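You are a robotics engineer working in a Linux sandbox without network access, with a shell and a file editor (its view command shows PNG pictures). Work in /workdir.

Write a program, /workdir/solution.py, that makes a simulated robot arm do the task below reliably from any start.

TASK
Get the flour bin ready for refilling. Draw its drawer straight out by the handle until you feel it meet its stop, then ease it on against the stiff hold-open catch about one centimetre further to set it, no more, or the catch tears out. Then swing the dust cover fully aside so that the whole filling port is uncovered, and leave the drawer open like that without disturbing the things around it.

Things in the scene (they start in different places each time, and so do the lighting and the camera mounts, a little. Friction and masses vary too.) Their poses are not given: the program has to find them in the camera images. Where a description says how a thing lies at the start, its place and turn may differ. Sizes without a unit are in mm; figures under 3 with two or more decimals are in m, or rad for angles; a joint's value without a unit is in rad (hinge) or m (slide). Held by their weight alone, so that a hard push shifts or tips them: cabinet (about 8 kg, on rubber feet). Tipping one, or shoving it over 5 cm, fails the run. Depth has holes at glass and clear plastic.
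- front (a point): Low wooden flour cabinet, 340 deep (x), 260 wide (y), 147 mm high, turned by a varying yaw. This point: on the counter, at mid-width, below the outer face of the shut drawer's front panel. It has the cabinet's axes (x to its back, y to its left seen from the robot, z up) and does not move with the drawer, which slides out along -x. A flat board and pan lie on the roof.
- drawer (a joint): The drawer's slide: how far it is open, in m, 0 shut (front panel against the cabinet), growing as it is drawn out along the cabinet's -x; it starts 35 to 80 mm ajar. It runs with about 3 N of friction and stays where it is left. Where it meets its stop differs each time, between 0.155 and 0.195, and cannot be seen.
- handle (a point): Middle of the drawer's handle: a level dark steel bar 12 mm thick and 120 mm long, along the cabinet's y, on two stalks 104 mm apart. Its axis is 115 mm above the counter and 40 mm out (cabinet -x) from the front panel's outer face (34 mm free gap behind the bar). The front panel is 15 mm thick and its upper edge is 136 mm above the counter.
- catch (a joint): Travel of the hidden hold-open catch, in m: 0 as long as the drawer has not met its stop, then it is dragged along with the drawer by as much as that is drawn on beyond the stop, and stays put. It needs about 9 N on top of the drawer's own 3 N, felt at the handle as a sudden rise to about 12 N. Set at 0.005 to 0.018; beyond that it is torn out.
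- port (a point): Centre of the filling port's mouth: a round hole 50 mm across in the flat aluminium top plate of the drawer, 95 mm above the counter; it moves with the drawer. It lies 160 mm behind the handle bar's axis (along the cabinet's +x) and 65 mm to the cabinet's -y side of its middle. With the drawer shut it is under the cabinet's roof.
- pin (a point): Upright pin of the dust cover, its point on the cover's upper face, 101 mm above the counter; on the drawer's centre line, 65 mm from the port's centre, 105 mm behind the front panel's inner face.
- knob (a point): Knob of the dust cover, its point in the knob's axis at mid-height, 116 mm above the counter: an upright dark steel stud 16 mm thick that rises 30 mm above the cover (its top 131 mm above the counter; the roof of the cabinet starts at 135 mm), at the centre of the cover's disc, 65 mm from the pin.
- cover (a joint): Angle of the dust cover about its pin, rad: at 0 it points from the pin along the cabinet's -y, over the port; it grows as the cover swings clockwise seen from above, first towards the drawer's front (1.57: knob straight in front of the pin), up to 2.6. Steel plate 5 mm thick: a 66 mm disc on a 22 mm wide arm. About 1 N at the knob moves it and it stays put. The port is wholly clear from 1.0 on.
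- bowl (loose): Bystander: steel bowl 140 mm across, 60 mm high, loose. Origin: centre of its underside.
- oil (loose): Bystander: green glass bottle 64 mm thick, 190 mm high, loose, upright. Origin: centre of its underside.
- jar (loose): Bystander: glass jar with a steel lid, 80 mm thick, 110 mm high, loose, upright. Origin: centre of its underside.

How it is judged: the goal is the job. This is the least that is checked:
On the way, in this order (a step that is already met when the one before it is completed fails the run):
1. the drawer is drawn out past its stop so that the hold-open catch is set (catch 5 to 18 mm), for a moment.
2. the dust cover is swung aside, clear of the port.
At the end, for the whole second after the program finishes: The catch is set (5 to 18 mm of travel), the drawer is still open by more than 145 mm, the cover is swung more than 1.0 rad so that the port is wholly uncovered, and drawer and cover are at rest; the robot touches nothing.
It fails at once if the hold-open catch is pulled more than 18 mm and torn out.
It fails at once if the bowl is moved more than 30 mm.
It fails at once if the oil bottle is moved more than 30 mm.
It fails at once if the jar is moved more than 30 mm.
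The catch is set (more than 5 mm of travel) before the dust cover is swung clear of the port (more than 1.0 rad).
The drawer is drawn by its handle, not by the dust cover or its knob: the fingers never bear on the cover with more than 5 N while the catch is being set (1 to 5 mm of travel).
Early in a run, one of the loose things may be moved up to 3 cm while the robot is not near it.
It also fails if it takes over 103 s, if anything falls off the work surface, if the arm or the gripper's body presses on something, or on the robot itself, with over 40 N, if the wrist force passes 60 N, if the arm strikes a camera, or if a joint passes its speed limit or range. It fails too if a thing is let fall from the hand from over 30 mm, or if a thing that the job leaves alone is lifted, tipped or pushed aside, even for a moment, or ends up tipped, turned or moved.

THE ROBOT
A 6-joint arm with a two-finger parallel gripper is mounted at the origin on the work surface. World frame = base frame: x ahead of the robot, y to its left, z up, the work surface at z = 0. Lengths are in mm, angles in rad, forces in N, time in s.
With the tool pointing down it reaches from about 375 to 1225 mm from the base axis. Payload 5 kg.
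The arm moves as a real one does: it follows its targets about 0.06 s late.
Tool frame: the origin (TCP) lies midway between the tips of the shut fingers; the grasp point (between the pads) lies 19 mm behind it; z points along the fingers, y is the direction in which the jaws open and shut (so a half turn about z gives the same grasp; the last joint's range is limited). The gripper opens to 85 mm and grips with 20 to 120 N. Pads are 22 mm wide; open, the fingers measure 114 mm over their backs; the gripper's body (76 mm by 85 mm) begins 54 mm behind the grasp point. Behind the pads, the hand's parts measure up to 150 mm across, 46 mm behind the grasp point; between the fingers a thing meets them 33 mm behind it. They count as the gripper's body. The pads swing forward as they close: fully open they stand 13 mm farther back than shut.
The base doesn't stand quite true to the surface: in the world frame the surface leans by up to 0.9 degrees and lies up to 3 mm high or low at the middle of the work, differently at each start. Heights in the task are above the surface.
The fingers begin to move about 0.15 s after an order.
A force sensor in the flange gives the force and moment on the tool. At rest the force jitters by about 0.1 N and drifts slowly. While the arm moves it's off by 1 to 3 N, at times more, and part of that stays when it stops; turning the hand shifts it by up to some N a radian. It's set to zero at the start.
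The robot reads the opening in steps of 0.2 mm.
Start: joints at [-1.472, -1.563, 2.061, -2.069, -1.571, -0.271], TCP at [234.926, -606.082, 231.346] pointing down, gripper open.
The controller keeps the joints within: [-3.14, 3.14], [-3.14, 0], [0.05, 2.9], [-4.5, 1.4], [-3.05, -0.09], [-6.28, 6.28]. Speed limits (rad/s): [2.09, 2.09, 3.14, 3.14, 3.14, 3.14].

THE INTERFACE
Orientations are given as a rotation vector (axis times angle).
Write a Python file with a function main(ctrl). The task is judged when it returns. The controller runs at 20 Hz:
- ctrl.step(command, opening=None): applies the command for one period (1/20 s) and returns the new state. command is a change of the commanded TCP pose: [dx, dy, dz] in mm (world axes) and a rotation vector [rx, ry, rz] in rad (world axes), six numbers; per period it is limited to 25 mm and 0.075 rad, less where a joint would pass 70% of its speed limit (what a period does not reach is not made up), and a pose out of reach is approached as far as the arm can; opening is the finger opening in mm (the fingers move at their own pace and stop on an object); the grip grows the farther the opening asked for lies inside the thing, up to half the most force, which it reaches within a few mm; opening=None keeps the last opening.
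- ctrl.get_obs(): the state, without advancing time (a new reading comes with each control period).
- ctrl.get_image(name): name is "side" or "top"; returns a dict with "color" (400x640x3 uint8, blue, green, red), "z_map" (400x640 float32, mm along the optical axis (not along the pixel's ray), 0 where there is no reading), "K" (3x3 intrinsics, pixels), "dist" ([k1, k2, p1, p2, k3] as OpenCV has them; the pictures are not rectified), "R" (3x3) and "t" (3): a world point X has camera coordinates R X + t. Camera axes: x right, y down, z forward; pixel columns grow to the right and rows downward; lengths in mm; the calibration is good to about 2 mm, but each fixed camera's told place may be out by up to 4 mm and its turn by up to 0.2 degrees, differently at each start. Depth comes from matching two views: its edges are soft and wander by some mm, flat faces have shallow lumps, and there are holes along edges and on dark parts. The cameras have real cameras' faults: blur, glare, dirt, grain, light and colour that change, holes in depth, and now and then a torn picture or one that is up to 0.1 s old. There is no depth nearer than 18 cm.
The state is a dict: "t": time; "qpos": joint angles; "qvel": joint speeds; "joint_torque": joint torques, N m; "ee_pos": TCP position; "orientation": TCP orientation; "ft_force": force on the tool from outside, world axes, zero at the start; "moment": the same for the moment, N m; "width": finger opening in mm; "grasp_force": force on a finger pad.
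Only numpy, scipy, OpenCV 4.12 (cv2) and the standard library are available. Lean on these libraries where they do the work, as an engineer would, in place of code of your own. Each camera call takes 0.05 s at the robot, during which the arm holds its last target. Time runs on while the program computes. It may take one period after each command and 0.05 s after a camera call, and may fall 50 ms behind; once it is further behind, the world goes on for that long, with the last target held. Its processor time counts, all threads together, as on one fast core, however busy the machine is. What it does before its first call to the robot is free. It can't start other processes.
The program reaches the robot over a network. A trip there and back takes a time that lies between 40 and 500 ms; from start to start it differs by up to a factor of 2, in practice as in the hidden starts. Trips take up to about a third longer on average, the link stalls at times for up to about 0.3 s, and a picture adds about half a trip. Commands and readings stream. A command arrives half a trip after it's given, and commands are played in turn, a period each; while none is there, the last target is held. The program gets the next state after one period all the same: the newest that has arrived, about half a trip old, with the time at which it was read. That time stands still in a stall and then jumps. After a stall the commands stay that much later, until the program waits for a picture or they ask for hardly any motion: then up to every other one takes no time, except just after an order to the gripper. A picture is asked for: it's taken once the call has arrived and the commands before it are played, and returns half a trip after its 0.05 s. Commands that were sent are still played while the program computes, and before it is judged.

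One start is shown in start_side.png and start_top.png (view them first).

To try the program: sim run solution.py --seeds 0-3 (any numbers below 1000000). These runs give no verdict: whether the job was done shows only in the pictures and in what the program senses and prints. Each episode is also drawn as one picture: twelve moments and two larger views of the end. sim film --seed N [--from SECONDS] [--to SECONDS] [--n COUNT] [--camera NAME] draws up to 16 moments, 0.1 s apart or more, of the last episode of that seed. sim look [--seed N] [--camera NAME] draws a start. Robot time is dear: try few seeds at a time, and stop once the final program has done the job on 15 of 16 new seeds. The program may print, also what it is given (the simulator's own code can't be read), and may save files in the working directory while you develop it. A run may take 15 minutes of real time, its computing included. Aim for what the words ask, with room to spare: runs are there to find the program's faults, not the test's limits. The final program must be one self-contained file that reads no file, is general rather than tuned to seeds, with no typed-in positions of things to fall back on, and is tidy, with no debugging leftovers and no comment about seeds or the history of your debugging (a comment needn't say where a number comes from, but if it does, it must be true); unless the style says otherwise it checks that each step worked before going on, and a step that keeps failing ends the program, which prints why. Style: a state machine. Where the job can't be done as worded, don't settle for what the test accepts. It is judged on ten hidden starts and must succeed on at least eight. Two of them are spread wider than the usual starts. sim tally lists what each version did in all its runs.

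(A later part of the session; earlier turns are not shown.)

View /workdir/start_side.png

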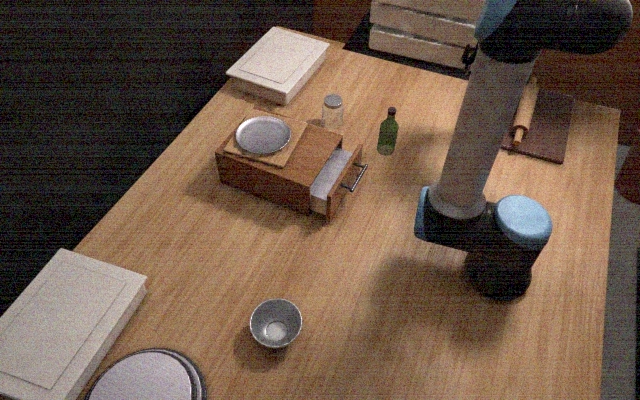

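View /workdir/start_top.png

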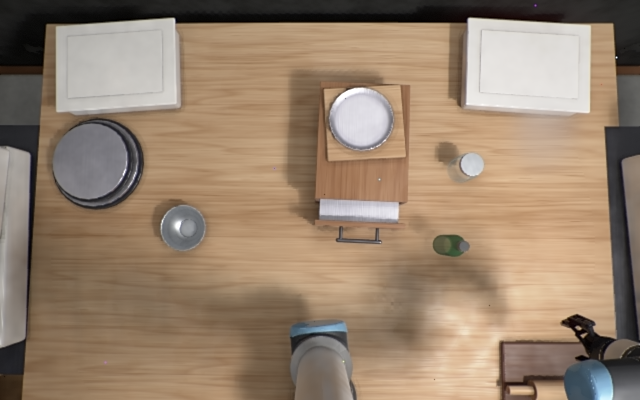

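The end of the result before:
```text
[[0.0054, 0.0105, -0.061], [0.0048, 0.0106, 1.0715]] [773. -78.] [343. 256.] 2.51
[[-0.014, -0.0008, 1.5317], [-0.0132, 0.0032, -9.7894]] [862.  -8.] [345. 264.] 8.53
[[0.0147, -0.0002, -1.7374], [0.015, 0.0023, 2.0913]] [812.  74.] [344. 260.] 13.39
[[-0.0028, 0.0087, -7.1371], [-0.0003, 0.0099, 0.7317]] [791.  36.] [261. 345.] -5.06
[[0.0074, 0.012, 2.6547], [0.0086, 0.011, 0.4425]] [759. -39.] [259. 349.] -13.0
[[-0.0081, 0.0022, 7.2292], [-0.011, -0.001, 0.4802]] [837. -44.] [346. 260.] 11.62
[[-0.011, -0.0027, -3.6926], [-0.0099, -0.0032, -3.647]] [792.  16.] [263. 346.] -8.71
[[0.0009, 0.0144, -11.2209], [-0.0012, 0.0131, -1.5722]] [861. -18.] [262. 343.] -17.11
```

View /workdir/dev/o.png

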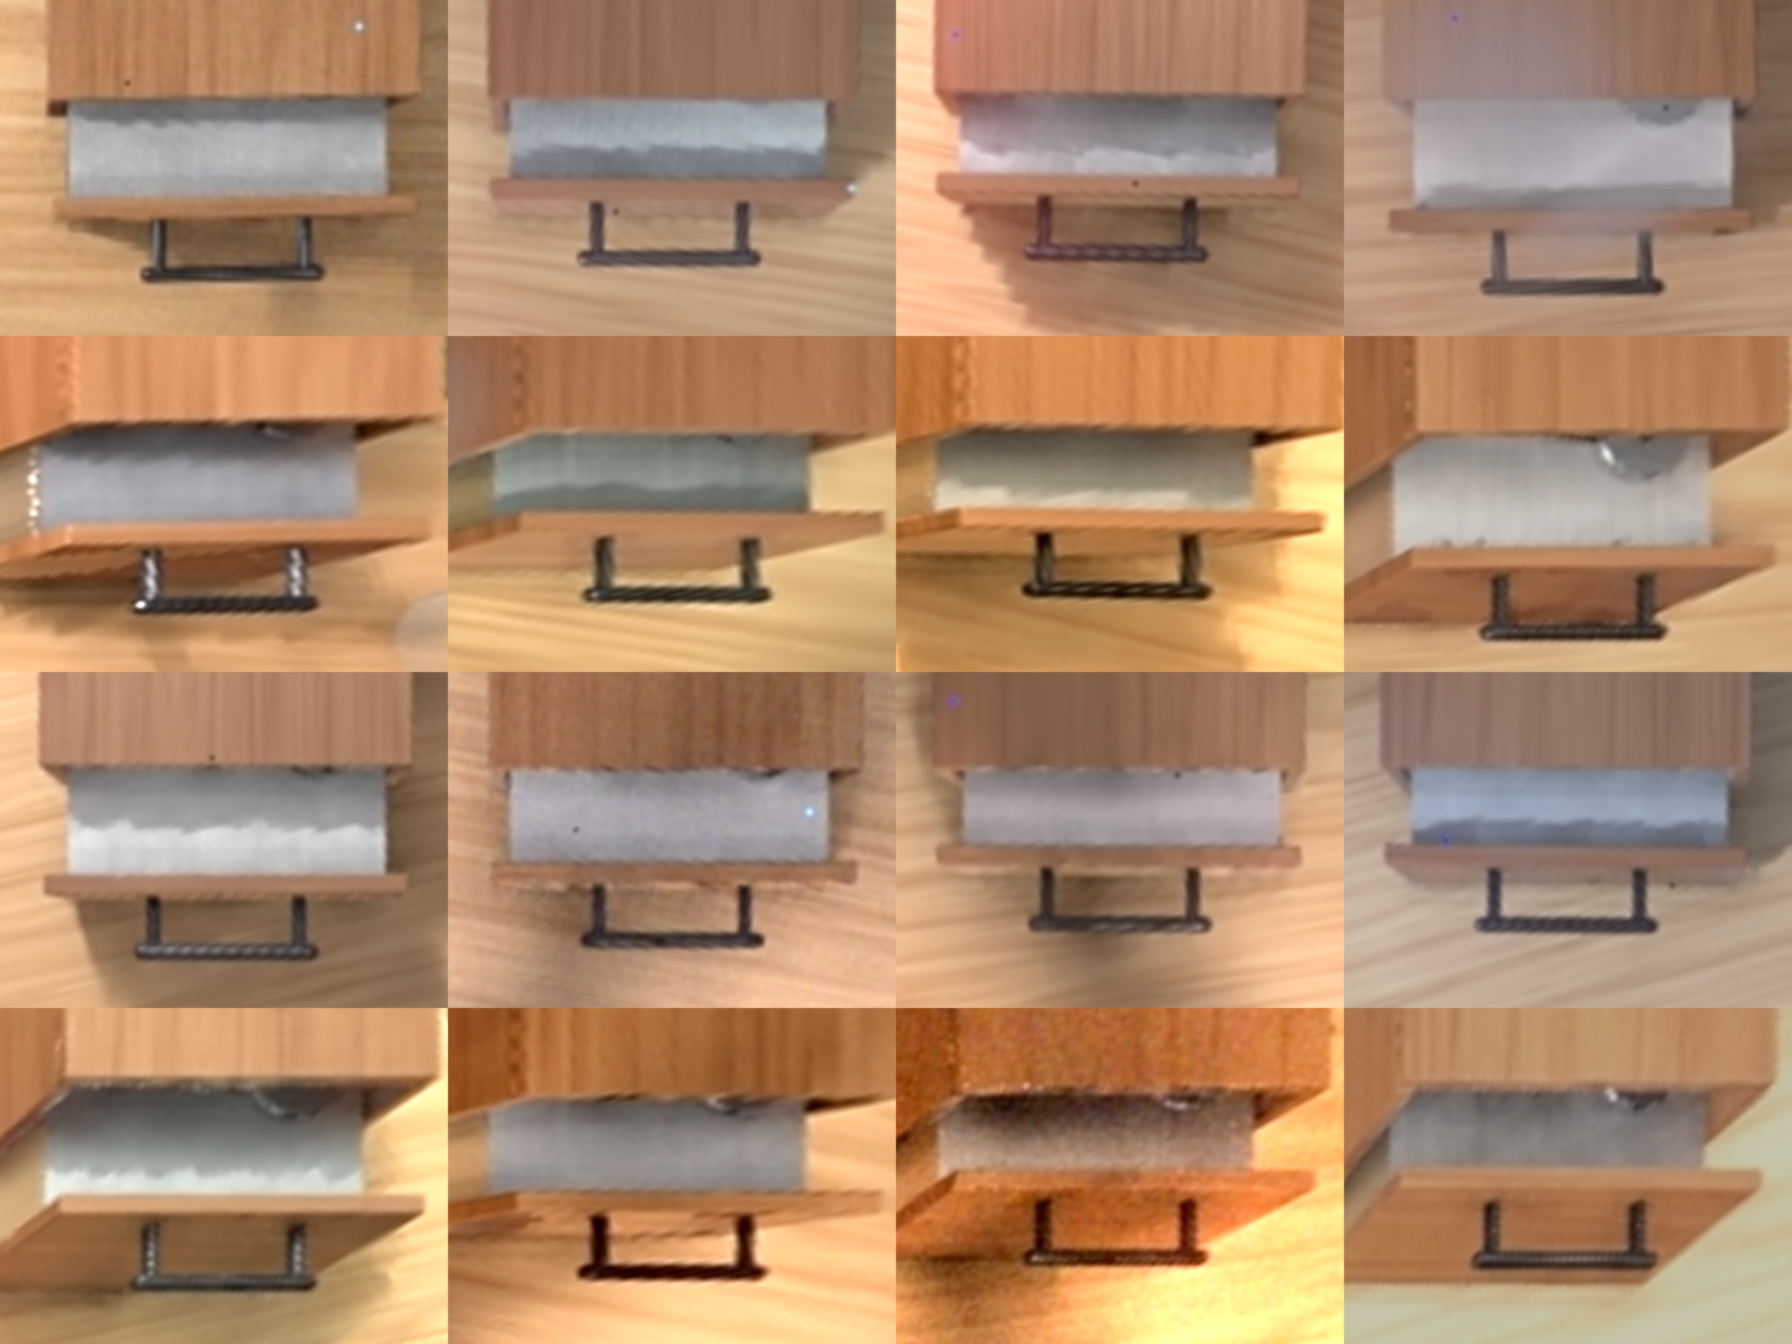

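```bash
cd /workdir; cat > solution.py <<'E'
"""Open the flour bin's drawer, set its hold-open catch and swing the dust cover aside.

A state machine: each state does one step, checks it and names the next state.
Lengths are in mm, angles in rad, forces in N, times in s.
"""
from collections import Counter
from dataclasses import dataclass

import cv2
import numpy as np
from scipy.optimize import least_squares
from scipy.spatial.transform import Rotation

# The cabinet, in its own axes.
ROOF_SIZE = np.array([340.0, 260.0])
ROOF_HEIGHT = 147.0
HANDLE_HEIGHT = 115.0
BAR_THICKNESS = 12.0
BAR_LENGTH = 120.0
STALK_SPACING = 104.0
BAR_TO_PANEL = 40.0
PANEL_THICKNESS = 15.0
BAR_TO_PIN = 160.0
COVER_HEIGHT = 101.0
COVER_ARM = 65.0
KNOB_THICKNESS = 16.0
STOP_RANGE = (155.0, 195.0)

# Motion.
PERIOD = 0.05
TRAVEL_HEIGHT = 300.0
HOVER_HEIGHT = 165.0
TRAVEL_SPEED = 280.0
TURN_SPEED = 0.8
PLAY = 2.0                # finger opening beyond a held thing, so that it can slide along the pads

# The drawer.
HANDLE_OPENING = 33.0     # centres the rear finger between bar and panel
HANDLE_TIP_HEIGHT = HANDLE_HEIGHT - 14.0
OPENING_DOUBT = 12.0      # allowance for the cameras' error in how far the drawer is open
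DRAW_SPEED = 25.0
FEEL_SPEED = 8.0
MAX_LEAD = 7.0            # commands never run further ahead of the newest reading
STOP_RISE = 4.5           # half of the catch's extra force
CATCH_TRAVEL = 10.5
MAX_PULL = 30.0

# The cover.
KNOB_OPENING = 42.0
KNOB_TIP_HEIGHT = COVER_HEIGHT + 11.0
COVER_GOAL = 1.57
COVER_CLEAR = 1.25

MAX_TRIES = 3
UP = np.array([0.0, 0.0, 1.0])


class StepFailed(Exception):
    """A step did not work. `retry` is the state to go on from, None if there is none."""

    def __init__(self, why, retry=None):
        super().__init__(why)
        self.retry = retry


def heading(yaw):
    return np.array([np.cos(yaw), np.sin(yaw), 0.0])


# ---------------------------------------------------------------- seeing

class View:
    """Several pictures from one camera, merged to get rid of grain, holes and torn frames."""

    def __init__(self, frames):
        self.K, self.dist, self.R, self.t = (
            np.asarray(frames[0][key], float) for key in ("K", "dist", "R", "t"))
        self.origin = -self.R.T @ self.t
        self.color = np.median([f["color"] for f in frames], axis=0).astype(np.float32)
        depths = np.ma.masked_equal([f["z_map"] for f in frames], 0)
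        self.depth = np.ma.median(depths, axis=0).filled(np.nan)

    def rays(self, pixels):
        """World directions through pixels, of unit length along the optical axis."""
        xy = cv2.undistortPoints(pixels.reshape(-1, 1, 2).astype(float), self.K, self.dist)
        return (cv2.convertPointsToHomogeneous(xy)[:, 0] @ self.R).reshape(*pixels.shape[:-1], 3)

    def cloud(self):
        pixels = np.dstack(np.indices(self.depth.shape)[::-1])
        return self.origin + self.rays(pixels) * self.depth[..., None]

    def sample(self, points):
        """The colours at a 2D grid of world points."""
        pixels = cv2.projectPoints(points.reshape(-1, 3), cv2.Rodrigues(self.R)[0], self.t,
                                   self.K, self.dist)[0]
        pixels = pixels.reshape(*points.shape[:2], 2).astype(np.float32)
        return cv2.remap(self.color, pixels, None, cv2.INTER_LINEAR)


@dataclass
class Cabinet:
    """The cabinet's frame: origin on the counter below the middle of the roof's front edge."""
    origin: np.ndarray
    axes: np.ndarray

    def world(self, local):
        return self.origin + np.asarray(local) @ self.axes.T

    def local(self, world):
        return (world - self.origin) @ self.axes

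    def grid(self, xs, ys, height):
        x, y = np.meshgrid(xs, ys, indexing="ij")
        return self.world(np.dstack([x, y, np.full_like(x, height)]))


def drawer_opening(bar_x):
    return -bar_x - BAR_TO_PANEL - PANEL_THICKNESS


def fit_counter(cloud):
    """The counter's normal and a point on it, in the middle of the arm's workspace."""
    points = cloud[::3, ::3].reshape(-1, 3)
    x, y, z = points.T
    points = points[(abs(z) < 35) & (x > 250) & (x < 1050) & (abs(y) < 600)]
    if len(points) < 500:
        raise StepFailed("the counter is not seen", "find_cabinet")
    middle = np.append(points[:, :2].mean(axis=0), 0.0)
    terms = np.c_[points[:, :2] - middle[:2], np.ones(len(points))]
    a, b, c = least_squares(lambda p: terms @ p - points[:, 2], np.zeros(3),
                            loss="cauchy", f_scale=3.0).x
    normal = np.array([-a, -b, 1.0])
    return normal / np.linalg.norm(normal), middle + c * UP


def find_roof(heights, cloud):
    """Outline, in pixels, of the raised patch that has the roof's size."""
    mask = ((heights > ROOF_HEIGHT - 22) & (heights < ROOF_HEIGHT + 55)).astype(np.uint8)
    mask = cv2.morphologyEx(mask, cv2.MORPH_CLOSE, np.ones((3, 3)))
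    mask = cv2.morphologyEx(mask, cv2.MORPH_OPEN, np.ones((9, 9)))
    for outline in cv2.findContours(mask, cv2.RETR_EXTERNAL, cv2.CHAIN_APPROX_NONE)[0]:
        outline = outline[:, 0]
        xy = cloud[outline[:, 1], outline[:, 0], :2]
        box = cv2.minAreaRect(xy[np.isfinite(xy[:, 0])].astype(np.float32))
        if np.all(abs(np.sort(box[1])[::-1] - ROOF_SIZE) < 45):
            return outline, box
    raise StepFailed("nothing of the cabinet's size is seen", "find_cabinet")


def find_cabinet(top):
    cloud = top.cloud()
    normal, on_counter = fit_counter(cloud)
    outline, (centre, size, degrees) = find_roof((cloud - on_counter) @ normal, cloud)

    # Depth has an offset larger than the base's, so only the counter's lean is taken from it.
    on_counter[2] = 0.0
    rays = top.rays(outline)
    reach = (ROOF_HEIGHT - (top.origin - on_counter) @ normal) / (rays @ normal)
    edge = top.origin + rays * reach[:, None] - ROOF_HEIGHT * normal

    def frame(x, y, yaw):
        left = np.cross(normal, heading(yaw))
        left /= np.linalg.norm(left)
        z = (on_counter[:2] - (x, y)) @ normal[:2] / normal[2]
        return Cabinet(np.array([x, y, z]), np.c_[np.cross(left, normal), left, normal])

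    def misfit(p):
        return (abs(frame(*p[:3]).local(edge)[:, :2]) - ROOF_SIZE / 2).max(axis=1) - p[3]

    yaw = np.radians((degrees + (0 if size[0] > size[1] else 90) + 90) % 180 - 90)
    fit = least_squares(misfit, [*centre, yaw, 0.0], loss="cauchy", f_scale=2.0,
                        x_scale=[1, 1, 0.01, 1])
    if np.median(abs(fit.fun)) > 4:
        raise StepFailed("the cabinet's outline is no rectangle", "find_cabinet")
    cabinet = frame(*fit.x[:3])
    cabinet.origin = cabinet.world([-ROOF_SIZE[0] / 2, 0.0, 0.0])
    return cabinet


def match_handle(view, cabinet, openings):
    """Where a view sees the handle, at its nominal height, and how good the match is."""
    x, y = np.meshgrid(np.arange(-18.0, 33), np.arange(-75.0, 76), indexing="ij")
    bar = (abs(x) < BAR_THICKNESS / 2) & (abs(y) <= BAR_LENGTH / 2 + 3)
    stalks = (x > 0) & (abs(abs(y) - STALK_SPACING / 2) < BAR_THICKNESS / 2 - 1)
    template = cv2.GaussianBlur((bar | stalks).astype(np.float32), None, 2.0)

    far, near = (drawer_opening(o) for o in sorted(openings, reverse=True))
    xs, ys = np.arange(far + x.min(), near + x.max()), np.arange(-100.0, 101)
    light = view.sample(cabinet.grid(xs, ys, HANDLE_HEIGHT))[..., 2] + 5
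    darkness = 1 - light / cv2.morphologyEx(light, cv2.MORPH_CLOSE, np.ones((25, 25)))
    scores = cv2.matchTemplate(darkness, template, cv2.TM_CCOEFF_NORMED)
    _, score, _, (col, row) = cv2.minMaxLoc(scores)
    return np.array([xs[row] - x.min(), ys[col] - y.min(), HANDLE_HEIGHT]), score


def find_handle(views, cabinet, openings):
    """The handle in the cabinet's frame, from the cameras' rays and its known height, or None."""
    rows, values = [UP[None]], [[HANDLE_HEIGHT]]
    seen = []
    for view in views:
        point, score = match_handle(view, cabinet, openings)
        print("   handle", point, score)
        if score > 0.55 and all(np.linalg.norm(point - other) < 20 for other in seen):
            ray = point - cabinet.local(view.origin)
            across = np.eye(3) - np.outer(ray, ray) / (ray @ ray)
            rows.append(across)
            values.append(across @ point)
            seen.append(point)
    if not seen:
        return None
    return np.linalg.lstsq(np.vstack(rows), np.concatenate(values), rcond=None)[0]


def knob_offset(angle):
    """From the pin to the knob, in the cabinet's axes."""
    return COVER_ARM * np.array([-np.sin(angle), -np.cos(angle), 0.0])


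# ---------------------------------------------------------------- moving

class Arm:
    """Keeps the commanded pose: the tool points down, `yaw` is the line on which the jaws close."""

    def __init__(self, ctrl):
        self.ctrl = ctrl
        self.obs = ctrl.get_obs()
        self.target = self.position.copy()
        jaws = Rotation.from_rotvec(self.obs["orientation"]).apply([0.0, 1.0, 0.0])
        self.yaw = np.arctan(jaws[1] / jaws[0])

    @property
    def position(self):
        return np.asarray(self.obs["ee_pos"], float)

    @property
    def force(self):
        return np.asarray(self.obs["ft_force"], float)

    def step(self, target=None, yaw=None, opening=None):
        target = self.target if target is None else target
        yaw = self.yaw if yaw is None else yaw
        self.obs = self.ctrl.step([*(target - self.target), 0.0, 0.0, yaw - self.yaw], opening)
        self.target, self.yaw = np.array(target), yaw

    def wait(self, seconds):
        """Hold still until the readings are `seconds` newer; returns the mean force meanwhile."""
        end, forces = self.obs["t"] + seconds, []
        while self.obs["t"] < end:
            self.step()
            forces.append(self.force)
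        return np.mean(forces, axis=0)

    def settle(self):
        """Wait until the readings show the arm at rest on its target."""
        for _ in range(60):
            self.step()
            if (np.linalg.norm(self.position - self.target) < 1.0
                    and np.abs(self.obs["qvel"]).max() < 0.01):
                return
        raise StepFailed(f"the arm stays at {self.position.round()}, short of {self.target.round()}")

    def follow(self, path, seconds, max_force=None):
        """Follow path(0..1) -> (position, yaw) smoothly. False if a force stopped the move."""
        steps = max(int(np.ceil(1.5 * seconds / PERIOD)), 4)
        rest = self.force
        for u in np.linspace(0, 1, steps + 1)[1:]:
            self.step(*path(u * u * (3 - 2 * u)))
            if max_force and np.linalg.norm(self.force - rest) > max_force:
                return False
        self.settle()
        return True

    def move(self, goal, speed):
        start, yaw = self.target, self.yaw
        self.follow(lambda s: (start + s * (goal - start), yaw), np.linalg.norm(goal - start) / speed)

    def lift(self, height, speed=150.0):
        self.move(np.append(self.target[:2], height), speed)

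    def travel(self, goal, yaw):
        """Rise, then go round the base, above everything on the counter, to a pose over `goal`."""
        self.lift(TRAVEL_HEIGHT)
        start = np.array([np.hypot(*self.target[:2]), np.arctan2(*self.target[1::-1]), self.yaw])
        change = np.array([np.hypot(*goal[:2]), np.arctan2(*goal[1::-1]), yaw]) - start

        def path(s):
            radius, bearing, turn = start + s * change
            return radius * heading(bearing) + TRAVEL_HEIGHT * UP, turn

        length = np.hypot(change[0], (start[0] + change[0] / 2) * change[1])
        self.follow(path, max(length / TRAVEL_SPEED, abs(change[2]) / TURN_SPEED))

    def creep(self, goal, speed, lead):
        """One period towards `goal`, at most `lead` ahead of the newest reading, however late it is."""
        way = goal - self.target
        length = np.linalg.norm(way)
        direction = way / max(length, 1e-9)
        room = lead - (self.target - self.position) @ direction
        self.step(self.target + direction * np.clip(min(room, length), 0.0, speed * PERIOD))

    def lower(self, goal):
        """Go straight down to `goal`. If the fingers land on something, back off and return False."""
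        start = self.target
        rest = self.wait(0.2)
        end = self.obs["t"] + 12.0
        while np.linalg.norm(self.position - goal) > 1.0:
            self.creep(goal, 25.0, 5.0)
            if np.linalg.norm(self.force - rest) > 8.0 or self.obs["t"] > end:
                self.step(self.position + 2.0 * UP)
                self.move(start, 60.0)
                return False
        self.move(goal, 25.0)
        return True

    def fingers(self, opening):
        """Order an opening and return the width at which the fingers come to rest."""
        self.step(opening=opening)
        start = since = self.obs["t"]
        width = self.obs["width"]
        while self.obs["t"] < start + 4.0:
            self.step()
            if abs(self.obs["width"] - width) > 0.3:
                since, width = self.obs["t"], self.obs["width"]
            there = abs(width - opening) < 1.0 or self.obs["t"] > start + 1.2
            if there and self.obs["t"] > since + 0.25:
                break
        return self.obs["width"]

    def enclose(self, thickness):
        """Close on a thing, check its thickness, then ease off so that it is held with some play."""
        width = self.fingers(thickness - 3.0)
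        print("   width", width, self.obs["grasp_force"], self.force)
        if abs(width - thickness) > 2.0:
            return False
        self.fingers(thickness + PLAY)
        return True

    def look(self, name, count=3):
        return View([self.ctrl.get_image(name) for _ in range(count)])


# ---------------------------------------------------------------- the job

class Job:
    """The states. Each returns the name of the next one, or raises StepFailed."""

    def __init__(self, ctrl):
        self.arm = Arm(ctrl)
        self.park = (self.arm.target, self.arm.yaw)
        self.cabinet = None
        self.handle = None       # in the cabinet's frame
        self.stop = None         # the hand's x in the cabinet's frame where the stop was felt
        self.free_pull = None    # force reading while the drawer runs freely
        self.cover_angle = None

    def run(self):
        state, failures = "find_cabinet", Counter()
        while state != "done":
            print(f"{self.arm.obs['t']:5.1f} s  {state}")
            try:
                state = getattr(self, state)()
            except StepFailed as failure:
                failures[state] += 1
                if failure.retry is None or failures[state] >= MAX_TRIES:
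                    print(f"Giving up in {state}: {failure}")
                    return
                print(f"         {failure}; trying again")
                state = failure.retry
        print(f"{self.arm.obs['t']:5.1f} s  done")

    def jaw_yaw(self):
        """The yaw at which the jaws close along the drawer's slide."""
        return np.arctan2(*self.cabinet.axes[1::-1, 0])

    def hand_x(self):
        return self.cabinet.local(self.arm.position)[0]

    def pull(self):
        return self.arm.force @ self.cabinet.axes[:, 0]

    def at(self, local, height):
        return self.cabinet.world([local[0], local[1], height])

    def find_cabinet(self):
        top, side = self.arm.look("top", 5), self.arm.look("side")
        self.cabinet = find_cabinet(top)
        self.handle = find_handle([top, side], self.cabinet, (10.0, 110.0))
        if self.handle is None:
            raise StepFailed("the handle is not seen", "find_cabinet")
        print(f"         handle at {self.cabinet.world(self.handle).round()}, yaw {self.jaw_yaw():.3f},"
              f" drawer {drawer_opening(self.handle[0]):.0f} mm ajar")
        return "take_handle"

    def take_handle(self):
        arm = self.arm
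        arm.step(opening=HANDLE_OPENING)
        arm.travel(self.cabinet.world(self.handle), self.jaw_yaw())
        arm.move(self.at(self.handle, 145.0), 150.0)
        if not arm.lower(self.at(self.handle, HANDLE_TIP_HEIGHT)):
            raise StepFailed("landed")
        if not arm.enclose(BAR_THICKNESS):
            raise StepFailed("no bar")
        return "draw_to_stop"

    def draw_to_stop(self):
        arm = self.arm
        limit = drawer_opening(STOP_RANGE[1] + OPENING_DOUBT)
        goal = self.at([limit, self.handle[1]], HANDLE_TIP_HEIGHT)
        xs, pulls = [], []
        while self.hand_x() > limit + 1:
            near = drawer_opening(self.cabinet.local(arm.target)[0]) > STOP_RANGE[0] - OPENING_DOUBT
            arm.creep(goal, FEEL_SPEED if near else DRAW_SPEED, MAX_LEAD)
            xs.append(self.hand_x())
            pulls.append(self.pull())
            if pulls[-1] > MAX_PULL:
                raise StepFailed("jam")
            behind = np.array(xs) - xs[-1]
            earlier = np.array(pulls)[(behind > 6) & (behind < 30)]
            if near and len(earlier) and min(pulls[-3:]) > np.median(earlier) + STOP_RISE:
                self.free_pull = np.median(earlier)
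                onset = np.flatnonzero(np.array(pulls) < self.free_pull + STOP_RISE)[-1]
                self.stop = (xs[onset] + xs[onset + 1]) / 2
                print("   stop", drawer_opening(self.stop), self.free_pull)
                return "set_catch"
        raise StepFailed("no stop")

    def set_catch(self):
        arm = self.arm
        goal = self.at([self.stop - CATCH_TRAVEL, self.handle[1]], HANDLE_TIP_HEIGHT)
        arm.move(goal, FEEL_SPEED)
        self.handle[0] = self.hand_x() + PLAY / 2
        print("   set", self.stop - self.hand_x(), self.pull())
        return "release_handle"

    def release_handle(self):
        arm = self.arm
        arm.fingers(HANDLE_OPENING - 6)
        arm.lift(HOVER_HEIGHT, 60.0)
        arm.travel(*self.park)
        top, side = self.arm.look("top"), self.arm.look("side")
        print(self.handle, find_handle([top, side], self.cabinet, (140.0, 225.0)))
        self.cover_angle = 0.0
        return "take_knob"

    def take_knob(self):
        arm = self.arm
        knob = self.handle + [BAR_TO_PIN, 0, 0] + knob_offset(self.cover_angle)
        arm.step(opening=KNOB_OPENING)
        arm.travel(self.cabinet.world(knob), self.jaw_yaw() - self.cover_angle)
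        arm.move(self.at(knob, 150.0), 150.0)
        if not arm.lower(self.at(knob, KNOB_TIP_HEIGHT)):
            raise StepFailed("landed")
        if not arm.enclose(KNOB_THICKNESS):
            raise StepFailed("no knob")
        return "swing_cover"

    def swing_cover(self):
        arm = self.arm
        pin = self.handle + [BAR_TO_PIN, 0, 0]

        def path(s):
            angle = self.cover_angle + s * (COVER_GOAL - self.cover_angle)
            return self.at(pin + knob_offset(angle), KNOB_TIP_HEIGHT), self.jaw_yaw() - angle

        if not arm.follow(path, 3.0, 15.0):
            raise StepFailed("stuck")
        arm.fingers(KNOB_OPENING)
        arm.lift(HOVER_HEIGHT, 60.0)
        arm.travel(*self.park)
        top, side = self.arm.look("top"), self.arm.look("side")
        print(self.handle, find_handle([top, side], self.cabinet, (140.0, 225.0)))
        return "done"


def main(ctrl):
    Job(ctrl).run()
E
cat > dev/rec.py <<'E'
import pickle,time
ns={'__name__':'__main__x'}
import sys,types
m=types.ModuleType('sol');sys.modules['sol']=m
exec(compile(open('/workdir/solution.py').read(),'solution.py','exec'),m.__dict__)
class P:
    def __init__(s,c): s.c=c;s.log=[];s.ims=[]
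    def get_obs(s): return s.c.get_obs()
    def step(s,cmd,opening=None):
        o=s.c.step(cmd,opening);s.log.append((list(cmd),opening,o));return o
    def get_image(s,n):
        i=s.c.get_image(n);s.ims.append((n,len(s.log),i));return i
def main(ctrl):
    p=P(ctrl)
    try: m.main(p)
    finally:
        f='/workdir/data/run_%d.pkl'%(time.time()*1000);print(f)
        pickle.dump((p.log,p.ims),open(f,'wb'))
E
cat > dev/t1.py <<'E'
import sys,glob,pickle,time,numpy as np
sys.path.insert(0,'.')
import solution as S
from scipy.spatial.transform import Rotation as Ro
for f in sorted(glob.glob('data/cap*')):
    ims=pickle.load(open(f,'rb'));t=time.process_time()
    top=S.View([i for n,i in ims if n=='top']);side=S.View([i for n,i in ims if n=='side'])
    c=S.find_cabinet(top);h=S.find_handle([top,side],c,(10,110))
    t=time.process_time()-t
    r=[]
    for v in (top,side):
        sc=[];ds=np.arange(-3,3.1,.25)
        for d in ds:
            c2=S.Cabinet(c.world([h[0],h[1],0]),c.axes@Ro.from_euler('z',d,degrees=True).as_matrix())
            sc.append(S.match_handle(v,c2,(-65,-45))[1])
        p=np.polyfit(ds,sc,2);r.append(-p[1]/2/p[0])
    print(c.origin.round(1),np.degrees(np.arctan2(c.axes[1,0],c.axes[0,0])).round(2),h.round(1),np.round(r,2),t)
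E
python3 dev/t1.py
```

```text
   handle [-121.   -4.  115.] 0.8961352705955505
   handle [-118.   -2.  115.] 0.8000465631484985
[600.8 -85.7  -1.3] 3.43 [-119.4   -3.3  114.8] [0.54 0.15] 0.48515149199999996
   handle [-105.   -2.  115.] 0.9854450225830078
   handle [-105.   -7.  115.] 0.9626234173774719
[683.4 -31.1  -1.3] 8.23 [-105.3   -3.3  116.2] [0.19 0.3 ] 0.4151284390000003
   handle [-107.   -1.  115.] 0.8272515535354614
   handle [-108.    0.  115.] 0.9456669092178345
[643.8  36.3   0.8] 12.72 [-107.5   -0.7  114.7] [-0.25 -0.35] 0.3521331780000003
   handle [-127.    0.  115.] 0.976672887802124
   handle [-133.    0.  115.] 0.9272468090057373
[6.145e+02 5.050e+01 5.000e-01] -4.69 [-129.8   -0.4  114.4] [-0.24 -0.13] 0.3901544659999998
   handle [-128.   -1.  115.] 0.8957942724227905
   handle [-124.    5.  115.] 0.8886603713035583
[ 5.913e+02  1.100e+00 -2.000e-01] -12.77 [-125.7    1.5  114.2] [0.33 0.39] 0.31255295500000013
   handle [-117.    0.  115.] 0.9732349514961243
   handle [-114.   -1.  115.] 0.9674955010414124
[ 6.649e+02 -7.740e+01 -6.000e-01] 11.79 [-115.5   -0.2  115.3] [-0.53 -0.37] 0.4209930970000002
   handle [-105.    0.  115.] 0.9308021664619446
   handle [-103.    4.  115.] 0.9561581015586853
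[ 6.187e+02  4.220e+01 -3.000e-01] -8.95 [-103.8    1.6  114.3] [-0.14  0.27] 0.4308858509999993
   handle [-103.   -1.  115.] 0.9915035963058472
   handle [-103.    2.  115.] 0.9521619081497192
[6.914e+02 3.730e+01 2.000e-01] -17.52 [-102.7    0.2  114.4] [-0.07  0.43] 0.36129144800000024
```

```bash
cd /workdir; sim run dev/rec.py --seeds 4-5; ls pics data
```

```text
seed 4: ran (71.78 s, 0.2 s of it while the program computed)
  peaks (forces smoothed over 0.04 s; joint_speed as a share of its limit): {'wrist_N': 16.04, 'joint_speed': 0.38}
  printed:
      0.0 s  find_cabinet
       handle [-104.    0.  115.] 0.9371265769004822
       handle [-102.    4.  115.] 0.9531684517860413
             handle at [518.  60. 115.], yaw -0.155, drawer 48 mm ajar
      0.0 s  take_handle
       width 10.08 52.03326880931854 [-1.16316783  2.25512476  3.10855709]
     17.5 s  draw_to_stop
       stop 175.72810682566586 2.4875825009682364
     27.9 s  set_catch
       set 9.800240707032714 11.243816877369316
     29.2 s  release_handle
       handle [-241.    1.  115.] 0.866185188293457
       handle [-239.    3.  115.] 0.8577070236206055
    [-239.52834753    1.57244254  114.30029309] [-239.9428865     1.82546049  114.77324819]
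     38.5 s  take_knob
       width 14.040000000000001 50.564677119255066 [-1.80699549  1.56044766  2.94350462]
     53.6 s  swing_cover
       handle [-241.    1.  115.] 0.858485758304596
       handle [-239.    3.  115.] 0.8610454201698303
    [-239.52834753    1.57244254  114.30029309] [-239.9428865     1.82546049  114.77324819]
     67.6 s  done
    /workdir/data/run_1799214920989.pkl
seed 5: ran (74.46 s, 0.29 s of it while the program computed)
  peaks (forces smoothed over 0.04 s; joint_speed as a share of its limit): {'wrist_N': 16.06, 'joint_speed': 0.38}
  printed:
      0.0 s  find_cabinet
       handle [-103.    1.  115.] 0.9877210259437561
       handle [-104.    3.  115.] 0.9531687498092651
             handle at [594.  67. 115.], yaw -0.301, drawer 48 mm ajar
      0.0 s  take_handle
       width 10.08 49.29434359073639 [ 1.77904464 -0.64998551  2.98265651]
     19.3 s  draw_to_stop
       stop 153.74420212847983 5.820589836875931
     27.5 s  set_catch
       set 9.612548649880551 14.60721210932488
     28.9 s  release_handle
       handle [-218.    1.  115.] 0.9930385947227478
       handle [-218.    3.  115.] 0.9645301699638367
    [-217.35675078    1.68356142  114.45444649] [-217.82391295    1.76947924  114.5895063 ]
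     38.7 s  take_knob
       width 14.040000000000001 46.65685951709747 [ 0.11695107 -0.6177825   3.33440146]
     55.3 s  swing_cover
       handle [-218.    1.  115.] 0.9929753541946411
       handle [-218.    3.  115.] 0.965796172618866
    [-217.35675078    1.68356142  114.45444649] [-217.82391295    1.76947924  114.5895063 ]
     69.7 s  done
    /workdir/data/run_1799214920929.pkl
seed 4 drawn, picture: /workdir/pics/film_10_4.png
seed 5 drawn, picture: /workdir/pics/film_10_5.png
2 run
data:
cap_1799214656330.pkl
cap_1799214656518.pkl
cap_1799214656678.pkl
cap_1799214657120.pkl
cap_1799214667247.pkl
cap_1799214667306.pkl
cap_1799214667359.pkl
cap_1799214668476.pkl
run_1799214920929.pkl
run_1799214920989.pkl

pics:
film_10_4.png
film_10_5.png
```

```bash
cd /workdir; cat > dev/t2.py <<'E'
import sys,glob,pickle,time,numpy as np,cv2,io,contextlib
sys.path.insert(0,'.')
import solution as S
def groups(ims):
    g={}
    for n,k,i in ims: g.setdefault(k,{}).setdefault(n,[]).append(i)
    return [{n:S.View(v) for n,v in d.items()} for k,d in sorted(g.items())]
if __name__=='__main__':
  rows=[]
  for f in sys.argv[1:]:
    log,ims=pickle.load(open(f,'rb'));G=groups(ims)
    c=S.find_cabinet(G[0]['top']);row=[]
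    for g in G[1:3]:
        h=S.find_handle([g['top'],g['side']],c,(140,225))
        for n in ('top','side'):
            w=g[n].sample(c.grid(h[0]+np.arange(230,20,-.5),h[1]+np.arange(110,-120,-.5),101.))
            row.append(np.clip(w*140/w.mean(),0,255))
    rows.append(np.hstack(row))
  cv2.imwrite('dev/o.png',np.vstack(rows).astype(np.uint8))
E
python3 dev/t2.py data/run*
cat > dev/t3.py <<'E'
import sys,pickle,numpy as np,cv2
sys.path.insert(0,'.');sys.path.insert(0,'dev')
import solution as S
from t2 import groups
out=[]
for f in sys.argv[1:]:
    log,ims=pickle.load(open(f,'rb'));c=S.find_cabinet(groups(ims)[0]['top'])
    t=np.array([o['t'] for _,_,o in log]);P=c.local(np.array([o['ee_pos'] for _,_,o in log]));F=np.array([o['ft_force'] for _,_,o in log])@c.axes
    W=np.array([o['width'] for _,_,o in log])
    im=np.full((420,1900,3),255,np.uint8)
    for v in range(-10,25,5): cv2.line(im,(0,280-v*12),(1900,280-v*12),(200,200,200) if v else (0,0,0))
    for s in range(0,100,5): cv2.putText(im,str(s),(s*20,415),0,.4,(0,0,0))
    for y,col in ((F[:,0],(0,0,255)),(F[:,1],(0,160,0)),(F[:,2],(255,0,0)),(W/4,(0,160,200)),(P[:,2]/15,(150,150,150)),(P[:,0]/25,(200,0,200))):
        cv2.polylines(im,[np.c_[t*20,280-12*y].astype(np.int32)],False,col)
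    out.append(im)
    k=np.flatnonzero((F[:,0]>9)&(P[:,0]<-180))
    if len(k) and len(sys.argv)<4:
      for i in range(k[0]-8,k[0]+50,2): print(round(t[i],2),P[i].round(2),F[i].round(1),round(W[i],1),round(log[i][2]['grasp_force'],1),log[i][2]['qpos'][2].round(2))
cv2.imwrite('dev/f.png',np.vstack(out))
E
python3 dev/t3.py data/run*
```

View /workdir/pics/film_10_4.png

View /workdir/dev/o.png

View /workdir/dev/f.png

```text
   handle [-218.    1.  115.] 0.9930385947227478
   handle [-218.    3.  115.] 0.9645301699638367
   handle [-218.    1.  115.] 0.9929753541946411
   handle [-218.    3.  115.] 0.965796172618866
   handle [-241.    1.  115.] 0.866185188293457
   handle [-239.    3.  115.] 0.8577070236206055
   handle [-241.    1.  115.] 0.858485758304596
   handle [-239.    3.  115.] 0.8610454201698303
26.96 [-205.61    1.73  101.03] [ 5.7  2.2 -2.8] 14.0 1.5 2.43
27.06 [-206.4     1.71  101.03] [ 6.1  1.9 -3.2] 14.0 1.5 2.43
27.15 [-207.13    1.73  101.04] [ 6.2  2.2 -2.9] 14.0 1.5 2.44
27.25 [-207.92    1.73  101.02] [ 5.4  1.6 -2.8] 14.0 1.5 2.44
27.35 [-208.66    1.74  101.07] [10.   2.2 -5.2] 14.0 3.7 2.44
27.44 [-209.01    1.72  101.24] [ 14.8   2.5 -10.4] 14.0 6.1 2.44
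27.56 [-209.92    1.72  101.23] [14.9  2.6 -9.7] 14.0 6.1 2.44
27.67 [-210.79    1.72  101.24] [14.7  2.4 -9.7] 14.0 6.1 2.44
27.76 [-211.53    1.73  101.22] [15.   2.5 -9.9] 14.0 6.1 2.44
27.83 [-212.13    1.72  101.22] [ 14.7   2.6 -10.3] 14.0 6.1 2.44
27.95 [-212.78    1.73  101.22] [ 14.6   2.4 -10. ] 14.0 6.0 2.44
28.06 [-213.02    1.71  101.23] [14.4  2.6 -9.9] 14.0 6.0 2.44
28.16 [-213.44    1.72  101.23] [ 14.6   2.7 -10.4] 14.0 6.0 2.44
28.22 [-213.85    1.73  101.22] [ 15.    2.9 -10.1] 14.0 6.1 2.45
28.36 [-214.74    1.73  101.23] [ 15.    2.9 -10.1] 14.0 6.1 2.45
28.42 [-215.14    1.72  101.23] [ 15.    2.8 -10. ] 14.0 6.1 2.45
28.56 [-216.2     1.72  101.22] [14.6  2.9 -9.8] 14.0 6.1 2.45
28.65 [-216.9     1.74  101.21] [ 14.3   2.7 -10.1] 14.0 6.1 2.45
28.73 [-217.46    1.73  101.22] [14.3  2.5 -9.9] 14.0 6.0 2.45
28.84 [-218.07    1.73  101.22] [14.9  2.6 -9.9] 14.0 6.0 2.45
28.96 [-218.53    1.73  101.21] [ 14.5   2.7 -10.1] 14.0 6.0 2.45
29.05 [-218.67    1.74  101.22] [ 14.3   2.7 -10. ] 14.0 6.0 2.45
29.13 [-218.69    1.73  101.21] [ 14.6   2.6 -10. ] 14.0 5.9 2.45
29.25 [-218.68    1.73  101.21] [ 14.6   2.7 -10. ] 14.0 5.9 2.45
29.34 [-218.68    1.73  101.22] [14.4  2.5 -9.9] 14.0 5.9 2.45
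29.45 [-219.11    1.67  101.03] [ 2.5  0.3 -0.1] 22.3 0.0 2.45
29.56 [-219.24    1.67  101.  ] [2.5 0.4 0.1] 27.0 0.0 2.45
29.62 [-219.26    1.68  100.99] [2.4 0.4 0.1] 27.0 0.0 2.45
29.76 [-219.26    1.69  100.99] [ 2.6  0.3 -0. ] 27.0 0.0 2.45
27.33 [-227.95    1.48  101.04] [ 2.9  0.7 -2.9] 14.0 1.5 2.6
27.44 [-228.8     1.47  101.05] [ 2.4  0.5 -3. ] 14.0 1.5 2.6
27.54 [-229.6     1.47  101.05] [ 2.6  0.4 -2.7] 14.0 1.5 2.6
27.62 [-230.23    1.47  101.03] [ 2.4 -0.1 -3.1] 14.0 1.5 2.6
27.72 [-230.84    1.46  101.14] [10.2  0.4 -7.9] 14.0 5.2 2.6
27.85 [-231.71    1.45  101.23] [ 12.    0.3 -10. ] 14.0 6.0 2.6
27.92 [-232.24    1.45  101.23] [ 11.6   0.8 -10. ] 14.0 6.1 2.6
28.05 [-233.3     1.45  101.23] [ 11.5   0.6 -10.6] 14.0 6.1 2.6
28.12 [-233.83    1.45  101.23] [ 11.4   0.7 -10.4] 14.0 6.1 2.6
28.24 [-234.62    1.45  101.21] [ 11.3   0.3 -10.2] 14.0 5.9 2.61
28.34 [-234.85    1.46  101.23] [ 11.8   0.2 -10.3] 14.0 6.0 2.61
28.41 [-235.14    1.45  101.22] [11.8  0.4 -9.9] 14.0 6.0 2.61
28.52 [-235.8     1.44  101.23] [ 11.7   0.1 -10.3] 14.0 6.0 2.61
28.63 [-236.56    1.45  101.21] [ 11.5   0.5 -10.1] 14.0 6.0 2.61
28.72 [-237.18    1.44  101.23] [ 11.5  -0.1 -10.1] 14.0 6.0 2.61
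28.85 [-238.23    1.44  101.21] [ 11.7   0.3 -10.6] 14.0 6.0 2.61
28.95 [-238.96    1.45  101.22] [11.3  0.5 -9.9] 14.0 6.0 2.61
29.02 [-239.43    1.44  101.22] [ 11.6   0.9 -10.2] 14.0 6.0 2.61
29.14 [-240.15    1.45  101.22] [ 11.6   1.1 -10.2] 14.0 6.0 2.61
29.23 [-240.53    1.44  101.22] [ 11.2   0.8 -10.3] 14.0 6.0 2.61
29.29 [-240.69    1.45  101.21] [ 11.6   0.6 -10.3] 14.0 6.0 2.61
29.44 [-240.8     1.44  101.21] [ 11.6   0.9 -10.3] 14.0 5.9 2.61
29.53 [-240.78    1.44  101.21] [ 11.5   0.6 -10.2] 14.0 5.9 2.61
29.64 [-240.79    1.45  101.21] [ 11.4   0.5 -10.5] 14.0 5.9 2.61
29.72 [-241.06    1.51  101.09] [-0.5  2.4 -0.3] 20.0 0.0 2.61
29.82 [-241.22    1.55  101.  ] [-0.6  2.4 -0.2] 27.0 0.0 2.61
29.92 [-241.22    1.56  101.02] [-0.6  2.2 -0.3] 27.0 0.0 2.61
30.05 [-241.23    1.57  101.01] [-0.6  2.2 -0.4] 27.0 0.0 2.61
30.15 [-241.23    1.56  101.01] [-0.7  2.4 -0.3] 27.0 0.0 2.61
```

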